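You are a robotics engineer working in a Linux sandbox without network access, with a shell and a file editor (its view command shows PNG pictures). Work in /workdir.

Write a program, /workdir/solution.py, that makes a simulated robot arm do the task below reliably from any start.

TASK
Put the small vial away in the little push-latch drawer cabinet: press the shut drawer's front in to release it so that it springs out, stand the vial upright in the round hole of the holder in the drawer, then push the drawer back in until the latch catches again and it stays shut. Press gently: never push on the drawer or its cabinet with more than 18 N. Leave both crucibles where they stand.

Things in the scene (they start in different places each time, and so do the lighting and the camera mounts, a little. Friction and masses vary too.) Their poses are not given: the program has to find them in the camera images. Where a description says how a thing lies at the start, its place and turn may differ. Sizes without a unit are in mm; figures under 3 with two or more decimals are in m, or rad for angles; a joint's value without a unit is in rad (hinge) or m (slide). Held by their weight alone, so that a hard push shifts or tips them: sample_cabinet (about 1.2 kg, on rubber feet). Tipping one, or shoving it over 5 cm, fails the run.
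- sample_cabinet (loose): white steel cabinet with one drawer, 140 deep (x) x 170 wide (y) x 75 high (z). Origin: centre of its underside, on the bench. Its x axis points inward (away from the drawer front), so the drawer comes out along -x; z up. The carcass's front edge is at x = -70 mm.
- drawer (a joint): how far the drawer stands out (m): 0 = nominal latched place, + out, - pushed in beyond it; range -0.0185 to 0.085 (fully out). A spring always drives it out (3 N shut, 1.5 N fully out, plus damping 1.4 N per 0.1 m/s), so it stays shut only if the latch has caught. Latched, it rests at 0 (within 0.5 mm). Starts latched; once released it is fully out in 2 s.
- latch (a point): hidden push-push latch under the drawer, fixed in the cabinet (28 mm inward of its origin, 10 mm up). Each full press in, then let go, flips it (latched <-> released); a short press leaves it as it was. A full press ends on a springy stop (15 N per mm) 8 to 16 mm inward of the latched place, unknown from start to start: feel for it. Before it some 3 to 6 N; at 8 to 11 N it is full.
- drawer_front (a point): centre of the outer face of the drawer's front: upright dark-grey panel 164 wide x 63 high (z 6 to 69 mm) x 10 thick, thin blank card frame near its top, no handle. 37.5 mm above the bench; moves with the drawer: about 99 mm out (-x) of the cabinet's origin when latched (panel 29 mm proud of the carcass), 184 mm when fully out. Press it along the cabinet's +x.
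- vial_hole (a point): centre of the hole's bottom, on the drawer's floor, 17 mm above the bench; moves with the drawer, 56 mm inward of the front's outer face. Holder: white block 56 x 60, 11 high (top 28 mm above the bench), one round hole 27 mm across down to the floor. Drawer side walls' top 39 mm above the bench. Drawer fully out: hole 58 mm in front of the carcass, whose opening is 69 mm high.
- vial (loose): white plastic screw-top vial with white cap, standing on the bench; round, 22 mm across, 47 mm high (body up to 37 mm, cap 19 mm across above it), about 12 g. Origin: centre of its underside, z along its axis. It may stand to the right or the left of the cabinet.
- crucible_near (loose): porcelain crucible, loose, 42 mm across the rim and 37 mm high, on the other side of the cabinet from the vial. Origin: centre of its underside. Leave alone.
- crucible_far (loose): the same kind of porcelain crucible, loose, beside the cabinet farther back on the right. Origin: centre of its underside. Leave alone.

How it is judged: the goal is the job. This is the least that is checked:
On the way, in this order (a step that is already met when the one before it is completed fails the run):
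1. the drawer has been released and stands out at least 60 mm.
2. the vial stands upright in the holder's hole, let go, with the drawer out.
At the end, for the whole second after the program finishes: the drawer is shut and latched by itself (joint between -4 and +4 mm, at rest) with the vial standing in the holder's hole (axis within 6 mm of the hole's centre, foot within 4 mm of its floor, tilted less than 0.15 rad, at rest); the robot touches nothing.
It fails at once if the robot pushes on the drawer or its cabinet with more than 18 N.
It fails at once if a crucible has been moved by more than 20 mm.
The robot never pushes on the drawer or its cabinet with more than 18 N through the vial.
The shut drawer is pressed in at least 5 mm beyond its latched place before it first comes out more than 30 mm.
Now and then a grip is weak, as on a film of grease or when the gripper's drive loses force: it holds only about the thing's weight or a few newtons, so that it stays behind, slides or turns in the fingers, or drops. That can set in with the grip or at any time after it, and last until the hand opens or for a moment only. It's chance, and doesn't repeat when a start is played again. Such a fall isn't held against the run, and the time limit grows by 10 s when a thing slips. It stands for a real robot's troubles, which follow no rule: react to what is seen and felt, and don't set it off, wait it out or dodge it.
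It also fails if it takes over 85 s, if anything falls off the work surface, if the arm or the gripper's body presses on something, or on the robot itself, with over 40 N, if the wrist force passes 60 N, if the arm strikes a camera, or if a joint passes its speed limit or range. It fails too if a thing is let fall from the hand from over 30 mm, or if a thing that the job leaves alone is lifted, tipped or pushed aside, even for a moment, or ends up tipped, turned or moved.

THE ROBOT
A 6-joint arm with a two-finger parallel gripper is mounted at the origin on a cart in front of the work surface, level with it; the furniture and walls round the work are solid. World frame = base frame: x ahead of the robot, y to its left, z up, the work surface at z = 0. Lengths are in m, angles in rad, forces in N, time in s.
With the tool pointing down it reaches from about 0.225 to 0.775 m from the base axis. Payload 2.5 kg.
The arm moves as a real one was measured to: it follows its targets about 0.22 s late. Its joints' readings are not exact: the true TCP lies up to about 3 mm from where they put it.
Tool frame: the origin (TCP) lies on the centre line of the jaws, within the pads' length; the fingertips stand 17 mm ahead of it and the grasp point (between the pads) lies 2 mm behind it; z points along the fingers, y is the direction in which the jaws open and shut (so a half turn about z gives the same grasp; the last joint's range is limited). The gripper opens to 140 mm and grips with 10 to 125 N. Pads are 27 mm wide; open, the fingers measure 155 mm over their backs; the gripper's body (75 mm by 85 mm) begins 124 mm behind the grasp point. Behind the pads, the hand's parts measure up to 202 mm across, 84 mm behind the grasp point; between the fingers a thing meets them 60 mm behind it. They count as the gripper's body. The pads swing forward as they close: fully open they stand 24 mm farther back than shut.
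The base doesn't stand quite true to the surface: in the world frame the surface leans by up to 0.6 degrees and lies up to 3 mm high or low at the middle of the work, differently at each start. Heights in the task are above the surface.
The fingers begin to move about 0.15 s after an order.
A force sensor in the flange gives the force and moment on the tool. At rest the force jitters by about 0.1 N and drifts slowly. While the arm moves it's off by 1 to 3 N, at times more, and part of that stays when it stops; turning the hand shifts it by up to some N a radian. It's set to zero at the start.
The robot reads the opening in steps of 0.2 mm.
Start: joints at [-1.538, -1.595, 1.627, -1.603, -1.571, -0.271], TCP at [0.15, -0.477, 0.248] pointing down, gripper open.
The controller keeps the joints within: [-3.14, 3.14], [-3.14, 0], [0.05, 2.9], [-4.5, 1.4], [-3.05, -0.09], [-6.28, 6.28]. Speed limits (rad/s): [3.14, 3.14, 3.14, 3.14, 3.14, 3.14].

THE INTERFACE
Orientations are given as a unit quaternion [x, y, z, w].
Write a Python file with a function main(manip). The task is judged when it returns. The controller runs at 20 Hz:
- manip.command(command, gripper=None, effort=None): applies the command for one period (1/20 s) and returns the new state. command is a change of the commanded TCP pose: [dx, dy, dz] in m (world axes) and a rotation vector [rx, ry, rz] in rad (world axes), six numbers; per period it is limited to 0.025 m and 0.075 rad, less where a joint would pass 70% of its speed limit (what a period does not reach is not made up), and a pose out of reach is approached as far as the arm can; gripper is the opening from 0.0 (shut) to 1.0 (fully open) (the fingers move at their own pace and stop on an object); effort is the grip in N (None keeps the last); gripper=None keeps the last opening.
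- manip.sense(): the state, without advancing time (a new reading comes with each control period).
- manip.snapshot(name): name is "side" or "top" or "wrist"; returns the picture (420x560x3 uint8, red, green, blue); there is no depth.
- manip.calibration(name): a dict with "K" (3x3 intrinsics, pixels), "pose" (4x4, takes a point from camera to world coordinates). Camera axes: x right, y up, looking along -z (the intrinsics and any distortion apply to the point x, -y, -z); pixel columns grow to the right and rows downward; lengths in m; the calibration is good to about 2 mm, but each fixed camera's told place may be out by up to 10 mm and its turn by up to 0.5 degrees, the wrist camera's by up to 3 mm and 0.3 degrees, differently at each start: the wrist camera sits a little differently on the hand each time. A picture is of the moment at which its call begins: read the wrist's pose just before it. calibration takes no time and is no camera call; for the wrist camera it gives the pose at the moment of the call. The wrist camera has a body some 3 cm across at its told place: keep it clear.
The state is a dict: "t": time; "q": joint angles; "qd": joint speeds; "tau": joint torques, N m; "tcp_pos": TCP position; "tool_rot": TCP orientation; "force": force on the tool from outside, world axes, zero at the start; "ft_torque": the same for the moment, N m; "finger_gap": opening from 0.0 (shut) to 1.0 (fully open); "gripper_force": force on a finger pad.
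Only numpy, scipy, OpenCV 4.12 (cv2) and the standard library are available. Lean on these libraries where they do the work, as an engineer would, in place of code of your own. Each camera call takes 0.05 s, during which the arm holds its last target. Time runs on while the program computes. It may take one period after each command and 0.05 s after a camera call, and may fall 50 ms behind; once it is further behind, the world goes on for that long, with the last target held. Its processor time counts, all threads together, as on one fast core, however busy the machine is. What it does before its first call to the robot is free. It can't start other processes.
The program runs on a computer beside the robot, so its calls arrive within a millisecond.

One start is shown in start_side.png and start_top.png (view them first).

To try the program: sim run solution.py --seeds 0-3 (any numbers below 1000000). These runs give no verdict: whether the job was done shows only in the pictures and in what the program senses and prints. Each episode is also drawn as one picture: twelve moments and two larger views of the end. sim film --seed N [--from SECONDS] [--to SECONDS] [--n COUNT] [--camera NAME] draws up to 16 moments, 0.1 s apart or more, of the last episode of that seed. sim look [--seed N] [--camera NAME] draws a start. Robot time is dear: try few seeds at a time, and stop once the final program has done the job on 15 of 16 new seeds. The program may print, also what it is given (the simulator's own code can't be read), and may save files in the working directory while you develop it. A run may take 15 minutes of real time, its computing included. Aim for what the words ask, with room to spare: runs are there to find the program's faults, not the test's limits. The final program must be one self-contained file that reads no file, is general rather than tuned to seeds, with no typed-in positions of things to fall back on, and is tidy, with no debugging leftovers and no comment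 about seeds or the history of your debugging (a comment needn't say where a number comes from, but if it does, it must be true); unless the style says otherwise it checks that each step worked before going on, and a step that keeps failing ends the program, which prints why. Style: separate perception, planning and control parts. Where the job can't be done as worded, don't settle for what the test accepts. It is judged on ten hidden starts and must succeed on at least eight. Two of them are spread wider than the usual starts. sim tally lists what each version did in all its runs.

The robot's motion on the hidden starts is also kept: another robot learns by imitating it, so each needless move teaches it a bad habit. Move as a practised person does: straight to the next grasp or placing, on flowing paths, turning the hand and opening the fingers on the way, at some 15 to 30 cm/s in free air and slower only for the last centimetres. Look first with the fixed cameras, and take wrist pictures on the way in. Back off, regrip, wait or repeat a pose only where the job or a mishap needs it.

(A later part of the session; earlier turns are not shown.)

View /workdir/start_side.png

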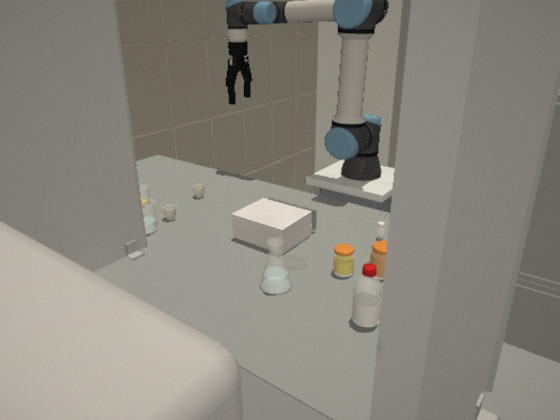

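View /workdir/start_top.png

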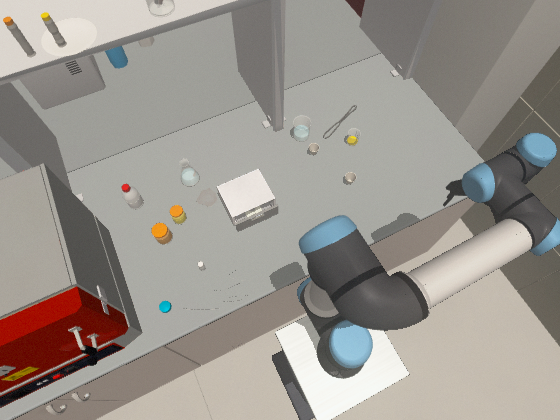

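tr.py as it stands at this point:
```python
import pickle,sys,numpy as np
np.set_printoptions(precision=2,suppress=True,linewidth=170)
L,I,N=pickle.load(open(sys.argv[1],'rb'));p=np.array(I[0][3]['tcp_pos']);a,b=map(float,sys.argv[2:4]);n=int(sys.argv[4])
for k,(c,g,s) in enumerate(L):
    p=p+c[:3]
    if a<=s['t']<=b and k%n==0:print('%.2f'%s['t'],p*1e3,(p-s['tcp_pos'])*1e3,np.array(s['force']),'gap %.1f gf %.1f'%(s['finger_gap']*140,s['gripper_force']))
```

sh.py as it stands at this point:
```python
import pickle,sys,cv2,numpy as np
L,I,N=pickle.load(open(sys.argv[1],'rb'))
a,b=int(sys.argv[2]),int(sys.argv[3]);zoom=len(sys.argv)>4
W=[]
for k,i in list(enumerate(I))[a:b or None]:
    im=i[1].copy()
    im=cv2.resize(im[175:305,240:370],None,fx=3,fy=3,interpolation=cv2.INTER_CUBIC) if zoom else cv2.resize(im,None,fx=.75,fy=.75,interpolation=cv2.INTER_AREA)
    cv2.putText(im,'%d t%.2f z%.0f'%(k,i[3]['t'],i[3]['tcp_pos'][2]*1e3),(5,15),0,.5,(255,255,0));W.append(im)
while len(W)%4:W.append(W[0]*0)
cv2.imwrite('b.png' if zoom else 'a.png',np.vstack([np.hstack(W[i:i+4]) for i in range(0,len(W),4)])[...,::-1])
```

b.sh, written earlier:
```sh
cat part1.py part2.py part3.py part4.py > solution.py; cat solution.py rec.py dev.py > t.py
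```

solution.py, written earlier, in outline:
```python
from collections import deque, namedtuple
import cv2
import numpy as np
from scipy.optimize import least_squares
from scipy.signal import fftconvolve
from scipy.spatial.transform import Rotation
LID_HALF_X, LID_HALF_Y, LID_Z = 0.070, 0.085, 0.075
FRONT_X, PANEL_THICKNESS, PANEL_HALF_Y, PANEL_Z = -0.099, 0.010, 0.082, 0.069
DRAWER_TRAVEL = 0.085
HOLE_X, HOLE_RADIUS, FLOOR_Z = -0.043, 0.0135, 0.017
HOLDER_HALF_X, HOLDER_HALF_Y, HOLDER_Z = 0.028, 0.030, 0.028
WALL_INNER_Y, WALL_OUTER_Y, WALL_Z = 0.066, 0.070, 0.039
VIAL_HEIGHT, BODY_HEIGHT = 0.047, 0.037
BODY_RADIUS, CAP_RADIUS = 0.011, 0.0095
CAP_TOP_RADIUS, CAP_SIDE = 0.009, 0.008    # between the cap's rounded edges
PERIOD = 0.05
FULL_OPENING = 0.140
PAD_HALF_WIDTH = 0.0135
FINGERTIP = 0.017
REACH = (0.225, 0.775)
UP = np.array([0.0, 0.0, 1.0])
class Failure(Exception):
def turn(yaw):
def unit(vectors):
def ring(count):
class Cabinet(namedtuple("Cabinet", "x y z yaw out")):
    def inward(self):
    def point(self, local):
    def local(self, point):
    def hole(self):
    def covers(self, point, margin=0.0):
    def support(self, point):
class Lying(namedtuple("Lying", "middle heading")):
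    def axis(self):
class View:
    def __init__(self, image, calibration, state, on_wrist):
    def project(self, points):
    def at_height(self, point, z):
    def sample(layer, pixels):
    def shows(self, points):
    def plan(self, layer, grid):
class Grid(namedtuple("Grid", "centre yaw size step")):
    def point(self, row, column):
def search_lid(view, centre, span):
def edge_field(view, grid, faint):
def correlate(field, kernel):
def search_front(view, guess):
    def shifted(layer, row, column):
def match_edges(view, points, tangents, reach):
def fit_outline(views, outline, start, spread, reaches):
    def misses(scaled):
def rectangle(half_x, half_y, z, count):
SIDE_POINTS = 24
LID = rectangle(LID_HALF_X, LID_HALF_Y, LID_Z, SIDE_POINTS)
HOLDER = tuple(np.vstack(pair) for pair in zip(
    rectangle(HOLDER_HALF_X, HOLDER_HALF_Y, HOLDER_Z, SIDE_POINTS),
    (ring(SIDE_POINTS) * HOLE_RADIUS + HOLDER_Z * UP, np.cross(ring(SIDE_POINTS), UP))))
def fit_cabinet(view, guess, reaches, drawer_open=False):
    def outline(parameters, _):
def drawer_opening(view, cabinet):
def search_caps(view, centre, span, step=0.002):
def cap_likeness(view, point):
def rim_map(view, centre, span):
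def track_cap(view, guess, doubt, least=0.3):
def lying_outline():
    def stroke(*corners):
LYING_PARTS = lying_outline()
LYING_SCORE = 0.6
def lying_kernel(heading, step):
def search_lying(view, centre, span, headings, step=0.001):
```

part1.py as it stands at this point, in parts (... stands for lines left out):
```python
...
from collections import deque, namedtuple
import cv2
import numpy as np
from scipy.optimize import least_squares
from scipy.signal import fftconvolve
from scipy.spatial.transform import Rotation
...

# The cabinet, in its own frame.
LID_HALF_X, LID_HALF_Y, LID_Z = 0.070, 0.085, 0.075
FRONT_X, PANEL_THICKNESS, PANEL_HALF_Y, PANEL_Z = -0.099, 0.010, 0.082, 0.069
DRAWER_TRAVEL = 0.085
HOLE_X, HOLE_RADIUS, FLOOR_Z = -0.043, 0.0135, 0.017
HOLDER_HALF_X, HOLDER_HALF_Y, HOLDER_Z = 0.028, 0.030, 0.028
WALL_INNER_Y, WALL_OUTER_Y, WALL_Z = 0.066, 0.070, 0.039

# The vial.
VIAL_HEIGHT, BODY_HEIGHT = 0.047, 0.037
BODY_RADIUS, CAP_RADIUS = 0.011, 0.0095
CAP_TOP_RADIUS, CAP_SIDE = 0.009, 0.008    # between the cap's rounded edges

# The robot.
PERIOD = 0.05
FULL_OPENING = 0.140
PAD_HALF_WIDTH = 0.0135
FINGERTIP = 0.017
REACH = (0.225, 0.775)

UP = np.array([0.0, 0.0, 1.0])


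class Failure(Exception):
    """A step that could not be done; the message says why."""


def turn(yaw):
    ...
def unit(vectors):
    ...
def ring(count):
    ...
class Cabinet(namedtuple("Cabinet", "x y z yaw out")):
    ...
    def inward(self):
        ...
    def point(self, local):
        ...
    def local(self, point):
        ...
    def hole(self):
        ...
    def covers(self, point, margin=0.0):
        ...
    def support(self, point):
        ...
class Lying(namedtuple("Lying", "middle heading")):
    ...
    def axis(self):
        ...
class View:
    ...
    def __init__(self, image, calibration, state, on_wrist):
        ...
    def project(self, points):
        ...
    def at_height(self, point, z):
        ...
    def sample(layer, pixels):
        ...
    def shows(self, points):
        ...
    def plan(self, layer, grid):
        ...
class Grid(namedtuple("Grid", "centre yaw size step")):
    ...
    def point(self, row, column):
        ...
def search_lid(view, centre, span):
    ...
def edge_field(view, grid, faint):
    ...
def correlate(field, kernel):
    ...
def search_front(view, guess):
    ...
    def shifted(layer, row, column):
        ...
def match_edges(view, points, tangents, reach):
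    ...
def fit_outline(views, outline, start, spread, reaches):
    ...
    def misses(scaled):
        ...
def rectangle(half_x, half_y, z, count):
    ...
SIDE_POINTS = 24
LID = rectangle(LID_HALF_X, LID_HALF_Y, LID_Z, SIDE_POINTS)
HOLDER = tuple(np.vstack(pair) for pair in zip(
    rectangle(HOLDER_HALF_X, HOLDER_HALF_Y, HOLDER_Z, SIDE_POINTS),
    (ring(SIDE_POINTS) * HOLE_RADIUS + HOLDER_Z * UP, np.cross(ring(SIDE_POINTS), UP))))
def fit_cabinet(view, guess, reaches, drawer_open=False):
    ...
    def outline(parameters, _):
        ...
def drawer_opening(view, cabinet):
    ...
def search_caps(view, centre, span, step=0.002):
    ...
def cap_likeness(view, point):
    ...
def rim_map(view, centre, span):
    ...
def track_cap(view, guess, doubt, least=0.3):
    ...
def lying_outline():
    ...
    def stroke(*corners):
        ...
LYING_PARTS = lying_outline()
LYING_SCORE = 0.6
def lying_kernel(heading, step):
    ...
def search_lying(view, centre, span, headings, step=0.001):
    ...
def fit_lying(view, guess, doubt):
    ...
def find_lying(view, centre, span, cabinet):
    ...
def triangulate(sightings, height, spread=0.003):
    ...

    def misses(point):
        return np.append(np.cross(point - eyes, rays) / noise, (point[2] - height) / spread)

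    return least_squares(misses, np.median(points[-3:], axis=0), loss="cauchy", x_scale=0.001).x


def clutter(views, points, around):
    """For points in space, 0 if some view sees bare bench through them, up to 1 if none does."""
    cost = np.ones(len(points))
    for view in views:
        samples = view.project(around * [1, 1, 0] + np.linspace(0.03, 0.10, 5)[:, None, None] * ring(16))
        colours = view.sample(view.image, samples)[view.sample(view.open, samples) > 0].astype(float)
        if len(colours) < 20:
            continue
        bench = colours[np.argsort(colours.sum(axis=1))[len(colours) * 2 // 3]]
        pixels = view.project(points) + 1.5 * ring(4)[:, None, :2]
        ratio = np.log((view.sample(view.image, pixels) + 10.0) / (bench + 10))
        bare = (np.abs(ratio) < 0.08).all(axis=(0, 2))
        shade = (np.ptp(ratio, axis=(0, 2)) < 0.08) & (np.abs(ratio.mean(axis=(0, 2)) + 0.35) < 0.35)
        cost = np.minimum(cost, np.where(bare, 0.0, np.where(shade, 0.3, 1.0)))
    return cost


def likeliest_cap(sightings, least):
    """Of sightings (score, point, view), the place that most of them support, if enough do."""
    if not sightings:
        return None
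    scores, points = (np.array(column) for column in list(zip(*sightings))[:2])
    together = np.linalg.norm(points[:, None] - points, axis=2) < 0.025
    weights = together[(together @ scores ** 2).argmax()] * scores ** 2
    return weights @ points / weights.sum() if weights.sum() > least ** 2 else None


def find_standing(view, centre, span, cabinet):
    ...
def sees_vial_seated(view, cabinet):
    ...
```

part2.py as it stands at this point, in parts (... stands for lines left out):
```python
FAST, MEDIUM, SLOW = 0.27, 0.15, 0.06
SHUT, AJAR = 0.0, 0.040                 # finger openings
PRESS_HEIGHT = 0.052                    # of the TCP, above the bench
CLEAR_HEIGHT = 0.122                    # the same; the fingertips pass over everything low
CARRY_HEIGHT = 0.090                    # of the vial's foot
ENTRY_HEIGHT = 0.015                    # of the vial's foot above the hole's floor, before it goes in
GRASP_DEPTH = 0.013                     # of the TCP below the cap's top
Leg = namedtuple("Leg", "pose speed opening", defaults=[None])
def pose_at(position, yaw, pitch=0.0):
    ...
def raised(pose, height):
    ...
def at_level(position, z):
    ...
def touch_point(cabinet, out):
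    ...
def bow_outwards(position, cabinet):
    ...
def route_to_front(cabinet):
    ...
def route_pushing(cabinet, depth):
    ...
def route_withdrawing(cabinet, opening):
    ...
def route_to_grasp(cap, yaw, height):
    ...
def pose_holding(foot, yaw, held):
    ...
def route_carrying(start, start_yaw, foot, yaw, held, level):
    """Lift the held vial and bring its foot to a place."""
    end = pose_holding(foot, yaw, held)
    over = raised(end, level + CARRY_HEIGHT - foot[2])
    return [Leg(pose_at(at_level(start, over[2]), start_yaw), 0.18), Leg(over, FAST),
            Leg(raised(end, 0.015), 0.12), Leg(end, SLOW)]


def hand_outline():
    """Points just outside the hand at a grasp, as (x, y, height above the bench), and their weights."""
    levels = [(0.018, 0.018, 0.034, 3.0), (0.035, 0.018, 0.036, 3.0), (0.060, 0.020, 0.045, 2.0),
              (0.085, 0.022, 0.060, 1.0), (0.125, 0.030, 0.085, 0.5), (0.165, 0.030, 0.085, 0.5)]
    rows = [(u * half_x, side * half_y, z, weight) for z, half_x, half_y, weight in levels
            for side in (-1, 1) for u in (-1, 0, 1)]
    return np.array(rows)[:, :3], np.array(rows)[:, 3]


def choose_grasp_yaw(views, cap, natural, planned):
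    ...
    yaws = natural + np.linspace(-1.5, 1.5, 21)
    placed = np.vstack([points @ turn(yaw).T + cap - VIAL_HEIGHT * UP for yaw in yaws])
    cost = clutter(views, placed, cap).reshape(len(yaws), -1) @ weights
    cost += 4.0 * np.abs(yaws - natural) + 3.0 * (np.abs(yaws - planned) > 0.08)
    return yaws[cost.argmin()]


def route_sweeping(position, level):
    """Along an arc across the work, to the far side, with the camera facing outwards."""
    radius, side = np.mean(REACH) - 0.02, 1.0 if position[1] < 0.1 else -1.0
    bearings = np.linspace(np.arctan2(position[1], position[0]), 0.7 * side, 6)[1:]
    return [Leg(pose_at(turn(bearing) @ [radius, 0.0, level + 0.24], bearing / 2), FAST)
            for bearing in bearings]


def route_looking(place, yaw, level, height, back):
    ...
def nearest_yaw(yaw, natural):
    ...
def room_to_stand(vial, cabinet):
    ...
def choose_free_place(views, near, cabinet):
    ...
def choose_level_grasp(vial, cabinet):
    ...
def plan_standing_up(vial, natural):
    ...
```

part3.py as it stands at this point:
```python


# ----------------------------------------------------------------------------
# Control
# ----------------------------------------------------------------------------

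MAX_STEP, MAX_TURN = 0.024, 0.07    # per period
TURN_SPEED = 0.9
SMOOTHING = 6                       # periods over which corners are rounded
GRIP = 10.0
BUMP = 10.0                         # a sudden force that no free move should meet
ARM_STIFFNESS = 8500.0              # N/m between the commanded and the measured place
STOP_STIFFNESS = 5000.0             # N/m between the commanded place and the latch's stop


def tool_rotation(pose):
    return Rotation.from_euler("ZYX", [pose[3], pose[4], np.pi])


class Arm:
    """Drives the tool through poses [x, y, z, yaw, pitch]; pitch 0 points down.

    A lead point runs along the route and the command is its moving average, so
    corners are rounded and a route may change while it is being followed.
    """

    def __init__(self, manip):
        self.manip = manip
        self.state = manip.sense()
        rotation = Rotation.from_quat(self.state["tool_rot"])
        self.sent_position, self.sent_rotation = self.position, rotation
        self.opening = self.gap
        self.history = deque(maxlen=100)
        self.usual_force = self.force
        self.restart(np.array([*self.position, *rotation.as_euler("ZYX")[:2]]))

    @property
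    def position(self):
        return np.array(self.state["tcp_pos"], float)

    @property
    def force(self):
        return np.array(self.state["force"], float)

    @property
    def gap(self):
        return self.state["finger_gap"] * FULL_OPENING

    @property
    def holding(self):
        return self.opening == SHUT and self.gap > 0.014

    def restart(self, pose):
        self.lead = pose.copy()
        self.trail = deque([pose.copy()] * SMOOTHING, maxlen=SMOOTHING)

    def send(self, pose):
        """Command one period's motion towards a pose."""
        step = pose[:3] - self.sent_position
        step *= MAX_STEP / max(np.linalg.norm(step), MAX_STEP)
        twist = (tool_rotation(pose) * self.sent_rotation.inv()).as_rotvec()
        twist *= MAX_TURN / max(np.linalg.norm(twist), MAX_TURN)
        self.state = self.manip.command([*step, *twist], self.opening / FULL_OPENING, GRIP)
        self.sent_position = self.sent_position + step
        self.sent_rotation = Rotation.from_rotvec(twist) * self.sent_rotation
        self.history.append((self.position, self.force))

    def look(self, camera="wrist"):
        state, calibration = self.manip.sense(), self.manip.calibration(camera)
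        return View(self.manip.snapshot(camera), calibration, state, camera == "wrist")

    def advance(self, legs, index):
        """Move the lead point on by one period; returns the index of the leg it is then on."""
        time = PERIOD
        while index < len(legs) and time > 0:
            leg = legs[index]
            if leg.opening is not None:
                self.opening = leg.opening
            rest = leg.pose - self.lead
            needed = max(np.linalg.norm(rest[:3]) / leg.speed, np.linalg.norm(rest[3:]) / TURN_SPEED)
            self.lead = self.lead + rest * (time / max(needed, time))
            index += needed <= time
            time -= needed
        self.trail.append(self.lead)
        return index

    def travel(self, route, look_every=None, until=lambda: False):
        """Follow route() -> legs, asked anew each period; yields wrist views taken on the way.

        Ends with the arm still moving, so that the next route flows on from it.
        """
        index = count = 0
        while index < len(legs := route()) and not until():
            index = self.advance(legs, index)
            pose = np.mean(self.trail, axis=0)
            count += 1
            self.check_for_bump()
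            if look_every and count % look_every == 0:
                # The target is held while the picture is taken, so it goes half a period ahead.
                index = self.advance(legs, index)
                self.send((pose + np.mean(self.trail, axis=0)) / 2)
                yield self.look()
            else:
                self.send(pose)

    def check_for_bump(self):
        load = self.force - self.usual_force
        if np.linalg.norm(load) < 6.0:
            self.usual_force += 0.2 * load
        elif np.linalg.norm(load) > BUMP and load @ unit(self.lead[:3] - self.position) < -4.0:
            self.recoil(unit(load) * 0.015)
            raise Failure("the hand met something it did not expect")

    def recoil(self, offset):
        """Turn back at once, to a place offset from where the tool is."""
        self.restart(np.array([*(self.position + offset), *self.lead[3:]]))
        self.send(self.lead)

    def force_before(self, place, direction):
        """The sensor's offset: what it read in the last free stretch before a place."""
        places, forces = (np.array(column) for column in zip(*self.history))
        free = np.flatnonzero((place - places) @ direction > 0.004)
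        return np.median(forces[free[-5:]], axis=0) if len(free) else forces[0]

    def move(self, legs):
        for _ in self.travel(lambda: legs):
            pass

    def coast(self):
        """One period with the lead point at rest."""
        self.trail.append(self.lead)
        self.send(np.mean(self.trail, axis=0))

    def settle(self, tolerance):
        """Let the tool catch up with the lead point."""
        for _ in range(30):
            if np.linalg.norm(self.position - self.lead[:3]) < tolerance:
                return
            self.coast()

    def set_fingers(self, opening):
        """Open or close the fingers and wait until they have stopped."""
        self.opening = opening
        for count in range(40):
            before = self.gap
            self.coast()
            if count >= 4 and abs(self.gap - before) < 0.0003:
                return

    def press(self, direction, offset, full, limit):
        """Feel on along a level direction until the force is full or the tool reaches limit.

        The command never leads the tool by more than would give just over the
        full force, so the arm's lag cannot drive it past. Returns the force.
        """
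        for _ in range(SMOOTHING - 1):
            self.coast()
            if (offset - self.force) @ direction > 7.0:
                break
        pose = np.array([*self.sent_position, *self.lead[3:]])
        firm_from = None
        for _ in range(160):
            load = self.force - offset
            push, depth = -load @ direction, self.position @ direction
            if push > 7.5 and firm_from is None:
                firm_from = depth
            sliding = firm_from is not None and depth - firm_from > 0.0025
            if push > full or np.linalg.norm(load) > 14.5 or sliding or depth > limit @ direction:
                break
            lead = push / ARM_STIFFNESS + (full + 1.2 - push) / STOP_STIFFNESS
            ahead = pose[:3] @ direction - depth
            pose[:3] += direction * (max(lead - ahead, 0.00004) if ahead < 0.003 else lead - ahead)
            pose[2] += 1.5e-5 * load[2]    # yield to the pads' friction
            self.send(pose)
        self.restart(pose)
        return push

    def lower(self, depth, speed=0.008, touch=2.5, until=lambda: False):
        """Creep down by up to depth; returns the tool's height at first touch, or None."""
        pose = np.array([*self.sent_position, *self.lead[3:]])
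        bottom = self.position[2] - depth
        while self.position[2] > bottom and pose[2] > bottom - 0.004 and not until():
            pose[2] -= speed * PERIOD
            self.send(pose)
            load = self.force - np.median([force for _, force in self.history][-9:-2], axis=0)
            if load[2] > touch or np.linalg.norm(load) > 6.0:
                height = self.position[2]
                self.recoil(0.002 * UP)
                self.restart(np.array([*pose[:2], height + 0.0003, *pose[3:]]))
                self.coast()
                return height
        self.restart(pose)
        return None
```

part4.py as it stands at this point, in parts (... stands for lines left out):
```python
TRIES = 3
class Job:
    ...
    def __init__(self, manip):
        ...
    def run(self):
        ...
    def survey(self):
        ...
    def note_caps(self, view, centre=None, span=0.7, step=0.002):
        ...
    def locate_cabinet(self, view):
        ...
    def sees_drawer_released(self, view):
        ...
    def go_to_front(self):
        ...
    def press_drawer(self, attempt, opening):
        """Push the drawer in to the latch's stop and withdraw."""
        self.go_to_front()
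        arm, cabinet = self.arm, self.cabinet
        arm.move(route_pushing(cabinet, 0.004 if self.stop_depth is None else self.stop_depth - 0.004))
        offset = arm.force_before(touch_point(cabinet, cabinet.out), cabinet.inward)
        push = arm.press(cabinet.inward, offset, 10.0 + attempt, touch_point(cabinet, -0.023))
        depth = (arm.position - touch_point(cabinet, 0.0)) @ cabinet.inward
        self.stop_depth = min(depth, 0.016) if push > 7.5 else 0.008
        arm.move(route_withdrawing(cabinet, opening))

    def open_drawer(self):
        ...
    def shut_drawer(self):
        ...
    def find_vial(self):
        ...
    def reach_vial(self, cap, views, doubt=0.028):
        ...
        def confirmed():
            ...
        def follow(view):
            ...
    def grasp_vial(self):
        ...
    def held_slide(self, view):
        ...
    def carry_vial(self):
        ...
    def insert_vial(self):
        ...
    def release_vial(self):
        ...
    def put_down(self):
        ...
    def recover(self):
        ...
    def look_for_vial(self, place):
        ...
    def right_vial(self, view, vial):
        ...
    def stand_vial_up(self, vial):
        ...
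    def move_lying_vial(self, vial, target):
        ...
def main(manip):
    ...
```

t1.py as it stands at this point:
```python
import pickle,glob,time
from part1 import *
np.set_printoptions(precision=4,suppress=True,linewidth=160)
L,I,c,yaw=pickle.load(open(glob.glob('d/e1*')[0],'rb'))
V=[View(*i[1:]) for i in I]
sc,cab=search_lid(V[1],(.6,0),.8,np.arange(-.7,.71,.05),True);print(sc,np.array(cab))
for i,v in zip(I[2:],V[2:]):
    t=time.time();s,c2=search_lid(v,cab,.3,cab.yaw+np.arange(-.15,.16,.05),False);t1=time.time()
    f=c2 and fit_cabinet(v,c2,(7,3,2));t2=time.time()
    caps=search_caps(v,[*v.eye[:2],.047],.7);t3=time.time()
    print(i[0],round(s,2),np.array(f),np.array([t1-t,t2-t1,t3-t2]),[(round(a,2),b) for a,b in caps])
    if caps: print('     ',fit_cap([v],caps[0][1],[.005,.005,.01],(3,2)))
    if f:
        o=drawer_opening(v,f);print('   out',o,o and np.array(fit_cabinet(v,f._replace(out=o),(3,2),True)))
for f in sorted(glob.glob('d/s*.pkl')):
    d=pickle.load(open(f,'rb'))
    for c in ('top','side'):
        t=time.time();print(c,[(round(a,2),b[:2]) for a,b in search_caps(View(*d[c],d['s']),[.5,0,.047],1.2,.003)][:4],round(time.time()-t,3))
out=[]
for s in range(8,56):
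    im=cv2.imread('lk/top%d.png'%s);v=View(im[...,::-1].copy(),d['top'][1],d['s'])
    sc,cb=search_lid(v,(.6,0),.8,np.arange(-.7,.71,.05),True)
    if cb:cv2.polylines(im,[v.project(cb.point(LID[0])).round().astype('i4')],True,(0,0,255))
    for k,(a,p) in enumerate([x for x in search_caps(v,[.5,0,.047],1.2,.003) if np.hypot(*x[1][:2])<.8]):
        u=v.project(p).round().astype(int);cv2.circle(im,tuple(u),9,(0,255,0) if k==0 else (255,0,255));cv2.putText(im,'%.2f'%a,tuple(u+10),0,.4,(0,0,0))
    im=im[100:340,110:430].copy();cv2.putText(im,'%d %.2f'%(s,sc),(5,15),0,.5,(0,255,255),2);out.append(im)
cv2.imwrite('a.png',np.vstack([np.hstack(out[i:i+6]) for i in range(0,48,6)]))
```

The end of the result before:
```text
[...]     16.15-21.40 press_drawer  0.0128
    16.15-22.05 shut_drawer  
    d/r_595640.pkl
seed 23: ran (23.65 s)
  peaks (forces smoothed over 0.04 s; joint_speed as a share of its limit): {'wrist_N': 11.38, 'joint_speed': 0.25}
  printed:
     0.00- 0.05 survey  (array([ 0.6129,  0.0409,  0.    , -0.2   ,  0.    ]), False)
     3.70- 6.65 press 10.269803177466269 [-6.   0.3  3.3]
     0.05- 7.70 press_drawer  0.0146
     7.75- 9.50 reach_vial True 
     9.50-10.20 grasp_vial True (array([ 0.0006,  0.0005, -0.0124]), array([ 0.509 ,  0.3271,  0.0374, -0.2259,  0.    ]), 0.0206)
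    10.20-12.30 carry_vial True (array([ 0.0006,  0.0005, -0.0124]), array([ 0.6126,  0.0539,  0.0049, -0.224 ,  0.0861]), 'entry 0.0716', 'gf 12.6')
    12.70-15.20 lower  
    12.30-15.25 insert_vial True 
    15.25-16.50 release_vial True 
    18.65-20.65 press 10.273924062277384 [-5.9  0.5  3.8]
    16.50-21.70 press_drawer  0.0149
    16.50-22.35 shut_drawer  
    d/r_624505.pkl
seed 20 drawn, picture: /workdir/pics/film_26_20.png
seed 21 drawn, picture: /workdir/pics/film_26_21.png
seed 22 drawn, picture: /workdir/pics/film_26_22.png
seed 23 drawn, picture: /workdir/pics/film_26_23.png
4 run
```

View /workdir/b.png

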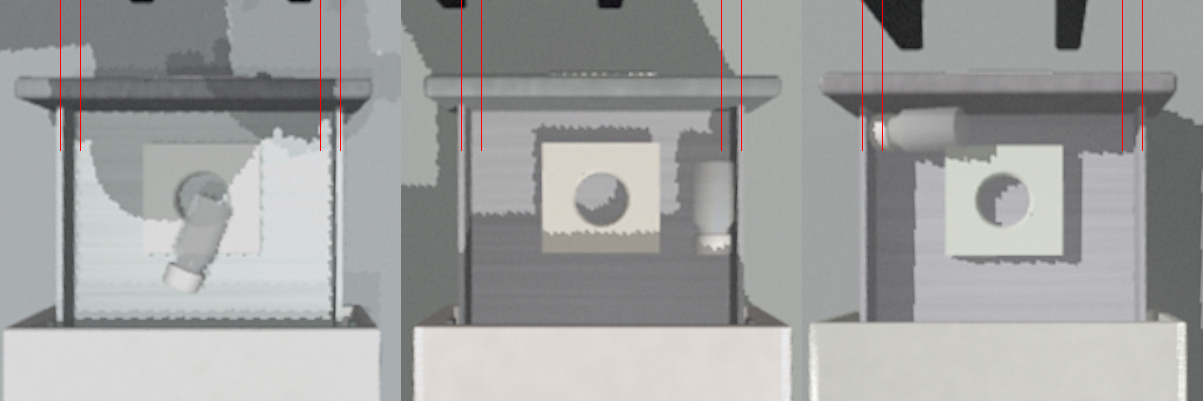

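```bash
cd /workdir; python3 tr.py d/r_598827.pkl 17.5 22.2 2; python3 tr.py d/r_624505.pkl 14.5 15.6 1; cat > t5.py <<'E'
import pickle,sys
from solution import *
np.set_printoptions(precision=4,suppress=True,linewidth=160)
L,I,N=pickle.load(open(sys.argv[1],'rb'));g=np.array(eval(sys.argv[2]));S=[]
for k,i in enumerate(I):
    if not float(sys.argv[3])<i[3]['t']<float(sys.argv[4]):continue
    v=View(*i[1:],True);p=track_cap(v,g,.012)
    if p is not None:S.append((v.eye,p))
    print(k,round(i[3]['t'],2),p,v.eye-g,S and triangulate(S,g[2],.02))
E
python3 t5.py d/r_624505.pkl "[.509,.327,.05]" 7.7 10.2; python3 sh.py d/r_624505.pkl 18 0 z
```

View /workdir/b.png

```text
17.50 [406.9   63.25  90.02] [ -7.94   1.76 -23.62] [-0.8   1.4   0.13] gap 0.2 gf 0.0
17.60 [408.96  62.75  75.17] [ -1.24   0.18 -28.72] [-1.54  0.57  0.76] gap 0.0 gf 0.0
17.70 [410.94  62.27  62.97] [  1.68  -0.48 -28.07] [-1.29  0.73  0.01] gap 0.0 gf 0.0
17.80 [413.36  61.69  55.73] [  3.44  -0.85 -22.18] [-1.84  1.26  0.2 ] gap 0.0 gf 0.0
17.90 [416.23  60.99  53.43] [  4.86  -1.19 -13.61] [-1.7   0.41 -0.46] gap 0.0 gf 0.0
18.00 [419.63  60.17  53.43] [ 6.13 -1.5  -6.5 ] [-0.53  0.96  0.14] gap 0.0 gf 0.0
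18.10 [423.03  59.34  53.43] [ 6.87 -1.67 -2.82] [-1.68  0.98  0.32] gap 0.0 gf 0.0
18.20 [426.43  58.52  53.43] [ 7.15 -1.73 -1.2 ] [-1.61  0.94 -0.1 ] gap 0.0 gf 0.0
18.30 [430.36  57.56  53.43] [ 7.8 -1.9 -0.5] [-2.02  0.92  0.03] gap 0.0 gf 0.0
18.40 [436.4   56.1   53.43] [10.28 -2.5  -0.22] [-2.08  0.96  0.64] gap 0.0 gf 0.0
18.50 [444.53  54.13  53.43] [14.09 -3.43 -0.05] [-3.98  1.15  2.67] gap 0.0 gf 1.3
18.60 [454.25  51.77  53.43] [17.76 -4.3  -0.04] [-5.24  1.87  2.34] gap 0.0 gf 1.5
18.70 [463.97  49.41  53.43] [19.78 -4.76 -0.01] [-5.21  1.35  1.72] gap 0.0 gf 1.7
18.80 [473.69  47.06  53.43] [20.75 -4.96  0.02] [-5.18  0.33  0.79] gap 0.0 gf 1.8
18.90 [483.41  44.7   53.43] [21.21 -5.03  0.07] [-5.83 -0.17  0.05] gap 0.0 gf 1.9
19.00 [493.13  42.34  53.43] [21.46 -5.05  0.13] [-5.04 -0.01  0.11] gap 0.0 gf 2.0
19.10 [502.84  39.98  53.43] [21.58 -5.04  0.18] [-5.96 -0.16 -0.65] gap 0.0 gf 2.1
19.20 [511.18  37.96  53.43] [20.33 -4.68  0.24] [-5.97  0.05 -0.57] gap 0.0 gf 2.2
19.30 [517.3   36.48  53.43] [17.28 -3.9   0.31] [-6.51 -0.72 -1.01] gap 0.0 gf 2.2
19.40 [520.35  35.74  53.43] [12.43 -2.68  0.36] [-5.47 -0.97 -0.86] gap 0.0 gf 2.1
19.50 [521.55  35.45  53.43] [ 7.76 -1.51  0.42] [-5.9  -0.6  -1.42] gap 0.0 gf 2.0
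19.60 [517.89  36.34  53.41] [0.39 0.29 0.37] [-6.09 -1.47 -1.22] gap 0.0 gf 1.9
19.70 [520.55  35.69  53.37] [ 1.92 -0.08  0.36] [-5.79 -1.46 -0.43] gap 0.0 gf 1.9
19.80 [520.74  35.64  53.36] [ 1.75 -0.04  0.34] [-6.01 -1.38  0.03] gap 0.0 gf 2.0
19.90 [521.27  35.51  53.35] [ 1.76 -0.03  0.35] [-6.03 -1.24 -0.17] gap 0.0 gf 2.1
20.00 [521.76  35.4   53.34] [ 1.75 -0.03  0.35] [-5.87 -1.24 -0.1 ] gap 0.0 gf 2.1
20.10 [522.25  35.28  53.34] [ 1.74 -0.03  0.35] [-6.3  -1.23 -0.31] gap 0.0 gf 2.1
20.20 [522.73  35.16  53.33] [ 1.73 -0.03  0.35] [-6.45 -1.46  0.07] gap 0.0 gf 2.1
20.30 [523.23  35.04  53.33] [ 1.73 -0.02  0.35] [-6.37 -1.47 -0.08] gap 0.0 gf 2.1
20.40 [523.71  34.92  53.33] [ 1.72 -0.02  0.35] [-6.43 -1.6  -0.19] gap 0.0 gf 2.1
20.50 [524.2   34.8   53.32] [ 1.72 -0.01  0.34] [-6.45 -1.64 -0.52] gap 0.0 gf 2.1
20.60 [524.7   34.68  53.31] [ 1.74 -0.01  0.34] [-6.03 -1.61 -0.27] gap 0.0 gf 2.1
20.70 [525.18  34.57  53.3 ] [ 1.71 -0.    0.34] [-6.4  -1.29 -0.18] gap 0.0 gf 2.1
20.80 [525.68  34.45  53.3 ] [ 1.72 -0.01  0.33] [-6.28 -1.54  0.01] gap 0.0 gf 2.1
20.90 [526.18  34.33  53.3 ] [ 1.75 -0.01  0.35] [-7.1  -1.58  0.78] gap 0.0 gf 2.4
21.00 [526.48  34.25  53.33] [1.67 0.02 0.4 ] [-8.36 -0.91  1.66] gap 0.0 gf 3.1
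21.10 [526.73  34.19  53.39] [1.61 0.03 0.47] [-9.63 -0.68  2.91] gap 0.0 gf 3.9
21.20 [526.89  34.15  53.48] [1.55 0.05 0.56] [-10.95  -0.68   3.63] gap 0.0 gf 4.4
21.30 [527.01  34.12  53.59] [1.5  0.06 0.64] [-11.18  -0.24   3.35] gap 0.0 gf 4.7
21.40 [527.13  34.09  53.69] [1.52 0.05 0.73] [-11.99  -0.53   2.93] gap 0.0 gf 4.9
21.50 [527.21  34.08  53.77] [1.51 0.05 0.77] [-12.21  -0.46   2.33] gap 0.0 gf 5.0
21.60 [527.28  34.06  53.83] [1.55 0.05 0.82] [-12.24  -0.21   1.62] gap 0.0 gf 5.1
21.70 [527.36  34.04  53.88] [1.59 0.04 0.84] [-12.57  -0.1    1.3 ] gap 0.0 gf 5.2
21.80 [524.94  34.63  54.06] [-0.83  0.62  0.99] [-11.86  -0.5    0.34] gap 0.0 gf 4.8
21.90 [519.28  36.    54.47] [-5.99  1.79  1.26] [-5.37  0.07 -2.89] gap 0.0 gf 2.1
22.00 [510.4   38.15  55.13] [-12.58   3.15   1.42] [-2.64  1.39 -2.1 ] gap 0.0 gf 0.9
22.10 [500.7   40.5   55.84] [-16.93   4.13   1.58] [-2.14  1.04 -1.19] gap 0.0 gf 0.8
22.20 [491.01  42.85  56.58] [-19.3    4.68   1.5 ] [-1.18  0.63 -0.25] gap 0.0 gf 0.0
14.50 [486.28  83.22  57.11] [ 0.01 -0.   -1.71] [-5.38  5.69  0.19] gap 20.6 gf 12.6
14.55 [486.28  83.22  56.71] [ 0.01 -0.   -1.71] [-5.14  5.58  0.12] gap 20.6 gf 12.6
14.60 [486.28  83.22  56.31] [ 0.01 -0.   -1.71] [-5.1   5.5   0.25] gap 20.6 gf 12.6
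14.65 [486.28  83.22  55.91] [ 0.01 -0.   -1.71] [-5.16  5.69  0.34] gap 20.6 gf 12.6
14.70 [486.28  83.22  55.51] [ 0.   -0.   -1.72] [-5.1   5.33 -0.01] gap 20.6 gf 12.6
14.75 [486.28  83.22  55.11] [ 0.01 -0.   -1.71] [-5.38  5.38 -0.33] gap 20.6 gf 12.6
14.80 [486.28  83.22  54.71] [ 0.01 -0.   -1.71] [-4.84  5.48 -0.29] gap 20.6 gf 12.6
14.85 [486.28  83.22  54.31] [-0.04  0.01 -1.76] [-5.2   5.58  1.77] gap 20.6 gf 12.8
14.90 [486.28  83.22  53.91] [-0.08  0.02 -1.8 ] [-4.92  5.35  1.88] gap 20.6 gf 12.9
14.95 [486.28  83.22  53.51] [-0.1   0.02 -1.82] [-4.72  5.26  1.52] gap 20.6 gf 13.0
15.00 [486.28  83.22  53.11] [-0.11  0.02 -1.83] [-4.95  4.89  1.59] gap 20.6 gf 13.1
15.05 [486.28  83.22  52.71] [-0.11  0.02 -1.83] [-4.6   4.67  1.2 ] gap 20.6 gf 13.3
15.10 [486.28  83.22  52.31] [-0.11  0.03 -1.83] [-4.77  4.92  1.52] gap 20.6 gf 13.4
15.15 [486.28  83.22  51.91] [-0.11  0.03 -1.83] [-4.74  5.28  1.44] gap 20.6 gf 13.6
15.20 [486.28  83.22  51.51] [-0.11  0.03 -1.84] [-4.86  5.19  1.54] gap 20.6 gf 13.7
15.30 [486.28  83.22  51.51] [-0.11  0.02 -1.06] [-4.98  5.42  1.61] gap 20.6 gf 13.9
15.35 [486.28  83.22  51.51] [-0.11  0.03 -0.77] [-5.23  5.51  4.02] gap 20.6 gf 14.2
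15.40 [486.28  83.22  51.51] [-0.22  0.03 -0.68] [-6.08  5.73  6.57] gap 20.6 gf 14.3
15.45 [486.28  83.22  51.51] [-0.09  0.01 -0.42] [-5.18  5.58  0.64] gap 30.5 gf 0.0
15.50 [486.28  83.22  51.51] [-0.01  0.   -0.21] [-5.14  5.87  0.57] gap 39.4 gf 0.0
15.55 [486.28  83.22  51.51] [ 0.01 -0.   -0.13] [-5.08  5.96  0.43] gap 40.0 gf 0.0
15.60 [486.28  83.22  51.51] [-0.    0.   -0.08] [-5.32  5.78  0.66] gap 40.0 gf 0.0
12 7.95 None [ 0.0036 -0.2287  0.2679] []
13 8.2 [0.5089 0.3268 0.05  ] [ 0.0073 -0.1931  0.2811] [0.5089 0.3268 0.05  ]
14 8.45 [0.5092 0.3272 0.05  ] [ 0.0282 -0.1308  0.2837] [0.509  0.328  0.0482]
15 8.7 [0.509  0.3275 0.05  ] [ 0.0513 -0.0688  0.2841] [0.5089 0.3278 0.0486]
16 8.95 [0.5087 0.3273 0.05  ] [ 0.0699 -0.0194  0.2785] [0.5089 0.3274 0.0495]
17 9.2 [0.509 0.327 0.05 ] [ 0.0757 -0.0019  0.2521] [0.509  0.3272 0.0499]
18 9.45 [0.5095 0.3269 0.05  ] [0.0764 0.0007 0.2247] [0.5091 0.3271 0.0499]
19 10.15 [0.5095 0.3265 0.05  ] [0.0764 0.0009 0.1944] [0.5092 0.3269 0.05  ]
```

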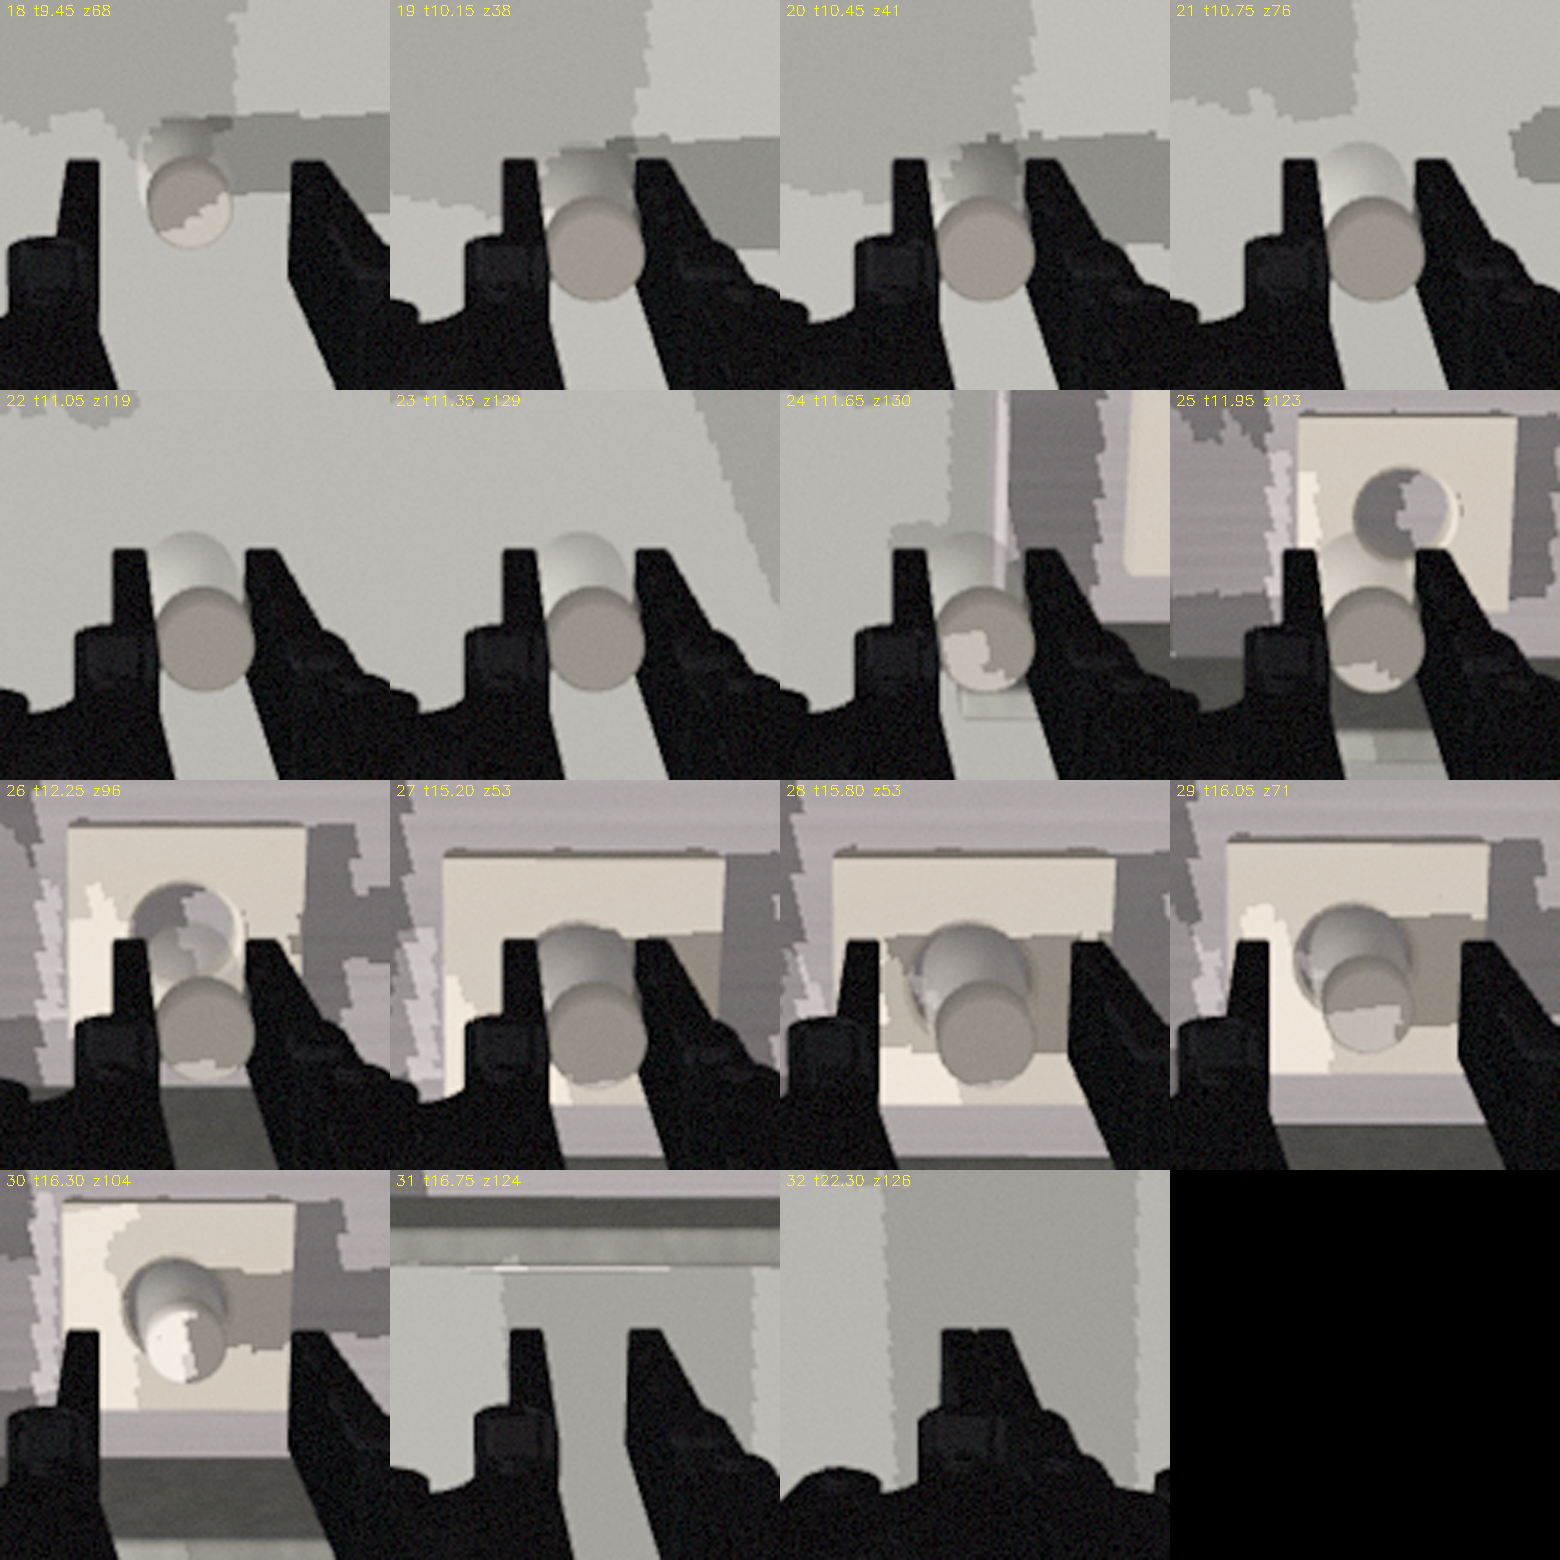

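```bash
cd /workdir; python3 - <<'E'
s=open('part1.py').read()
s=s.replace("0.066, 0.070, 0.039","0.068, 0.072, 0.039")
a=s.index("def clutter(");b=s.index("def likeliest_cap")
s=s[:a]+'''def clutter(views, points, place):
    """Which points in space may be taken up: no view sees the bench, or a vial at place, through them."""
    taken = np.ones(len(points), bool)
    vial = place * [1, 1, 0] + np.linspace(0.0, VIAL_HEIGHT, 5)[:, None] * UP
    for view in views:
        samples = view.project(vial[0] + np.linspace(0.03, 0.10, 5)[:, None, None] * ring(16))
        colours = view.sample(view.image, samples)[view.sample(view.open, samples) > 0].astype(float)
        if len(colours) < 20:
            continue
        bench = colours[np.argsort(colours.sum(axis=1))[len(colours) * 2 // 3]]
        pixels = view.project(points) + ring(4)[:, None, :2]
        ratio = np.log((view.sample(view.image, pixels) + 10.0) / (bench + 10))
        # Lit or in shadow, the bench keeps its hue.
        bare = (np.ptp(ratio, axis=2) < 0.07) & (-0.9 < ratio[..., 1]) & (ratio[..., 1] < 0.08)
        off_vial = np.linalg.norm(np.cross((vial - view.eye)[:, None], unit(points - view.eye)), axis=2).min(axis=0)
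        taken &= ~(bare.all(axis=0) | (off_vial < BODY_RADIUS + 0.007))
    return taken


'''+s[b:]
s=s.replace("REACH = (0.225, 0.775)\n","REACH = (0.225, 0.775)\nWORK_HALF_WIDTH = 0.555    # furniture stands farther to the side than this\n")
open('part1.py','w').write(s)
s=open('part2.py').read()
a=s.index("def hand_outline");b=s.index("def route_sweeping")
s=s[:a]+'''def hand_outline(*levels):
    """Points just outside the hand, from its half sizes (x, y) at heights z above the bench."""
    return np.array([(u * half_x, side * half_y, z) for half_x, half_y, z in levels
                     for side in (-1, 1) for u in (-1, 0, 1)])


FINGERS = hand_outline((0.017, 0.033, 0.018), (0.017, 0.033, 0.034), (0.018, 0.038, 0.058))
KNUCKLES = np.vstack([hand_outline((0.025, 0.083, 0.130)), [0.095, 0.0, 0.240]])    # and the camera


def choose_grasp_yaw(views, cap, natural, planned):
    """The turn of the hand that keeps it clear of the vial's neighbours, with the least turning."""
    yaws = natural + np.linspace(-1.5, 1.5, 21)
    fingers, knuckles = (np.array([points @ turn(yaw).T + cap - VIAL_HEIGHT * UP for yaw in yaws])
                         for points in (FINGERS, KNUCKLES))
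    cost = clutter(views, fingers.reshape(-1, 3), cap).reshape(len(yaws), -1).sum(axis=1)
    cost = cost + 500 * np.maximum(np.abs(knuckles[..., 1]).max(axis=1) - WORK_HALF_WIDTH, 0)
    cost += 2.5 * np.abs(yaws - natural) + 0.5 * (np.abs(yaws - planned) > 0.08)
    return yaws[cost.argmin()]


'''+s[b:]
open('part2.py','w').write(s)
s=open('part3.py').read()
s=s.replace("(max(lead - ahead, 0.00004) if ahead < 0.003 else lead - ahead)","(lead - ahead if push > 7.0 and ahead > 0.003 else max(lead - ahead, 0.00006))")
s=s.replace('''            load = self.force - np.median([force for _, force in self.history][-9:-2], axis=0)
            if load[2] > touch or np.linalg.norm(load) > 6.0:''','''            forces = np.array([force for _, force in self.history][-11:])
            loads = forces[-3:] - np.median(forces[:-3], axis=0)
            lasting = top - self.position[2] > 0.003 and loads[:, 2].min() > 1.0
            if lasting or loads[-1, 2] > 2.5 or np.linalg.norm(loads[-1]) > 6.0:''')
s=s.replace("speed=0.008, touch=2.5, until","until").replace("pose[2] -= speed * PERIOD","pose[2] -= CREEP * PERIOD")
s=s.replace("        bottom = self.position[2] - depth\n","        top, bottom = self.position[2], self.position[2] - depth\n")
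s=s.replace("TURN_SPEED = 0.9\n","TURN_SPEED = 0.9\nCREEP = 0.008                       # slow enough to turn back from a touch well within the force limit\n")
open('part3.py','w').write(s)
s=open('part4.py').read()
s=s.replace("self.stop_depth - 0.004","self.stop_depth - 0.003")
open('part4.py','w').write(s)
E
sh b.sh; cat > t6.py <<'E'
import pickle,glob
from solution import *
d=pickle.load(open(sorted(glob.glob('d/s*.pkl'))[-1],'rb'));out=[]
for s in range(8,56):
    im=cv2.imread('lk/top%d.png'%s);v=View(im[...,::-1].copy(),d['top'][1],d['s'],False)
    c=[x for x in search_caps(v,[.5,0,.047],1.2,.003) if .3<np.hypot(*x[1][:2])<.8]
    if not c:continue
    cap=c[0][1];yaw=choose_grasp_yaw([v],cap,0.,0.)
    g=Grid(cap*[1,1,0]+[0,0,.02],np.pi,200,.001);p=v.plan(im,g)
    for q in FINGERS[:6]@turn(yaw).T:cv2.circle(p,(int(100-q[1]*1e3),int(100-q[0]*1e3)),2,(0,0,255),-1)
    cv2.putText(p,'%d %.2f y%.2f'%(s,yaw,cap[1]),(5,15),0,.5,(0,255,255) if abs(yaw)>.01 else (0,0,0),2);out.append(p)
while len(out)%8:out.append(out[0]*0)
cv2.imwrite('a.png',np.vstack([np.hstack(out[i:i+8]) for i in range(0,len(out),8)]))
E
python3 t6.py
```

View /workdir/a.png

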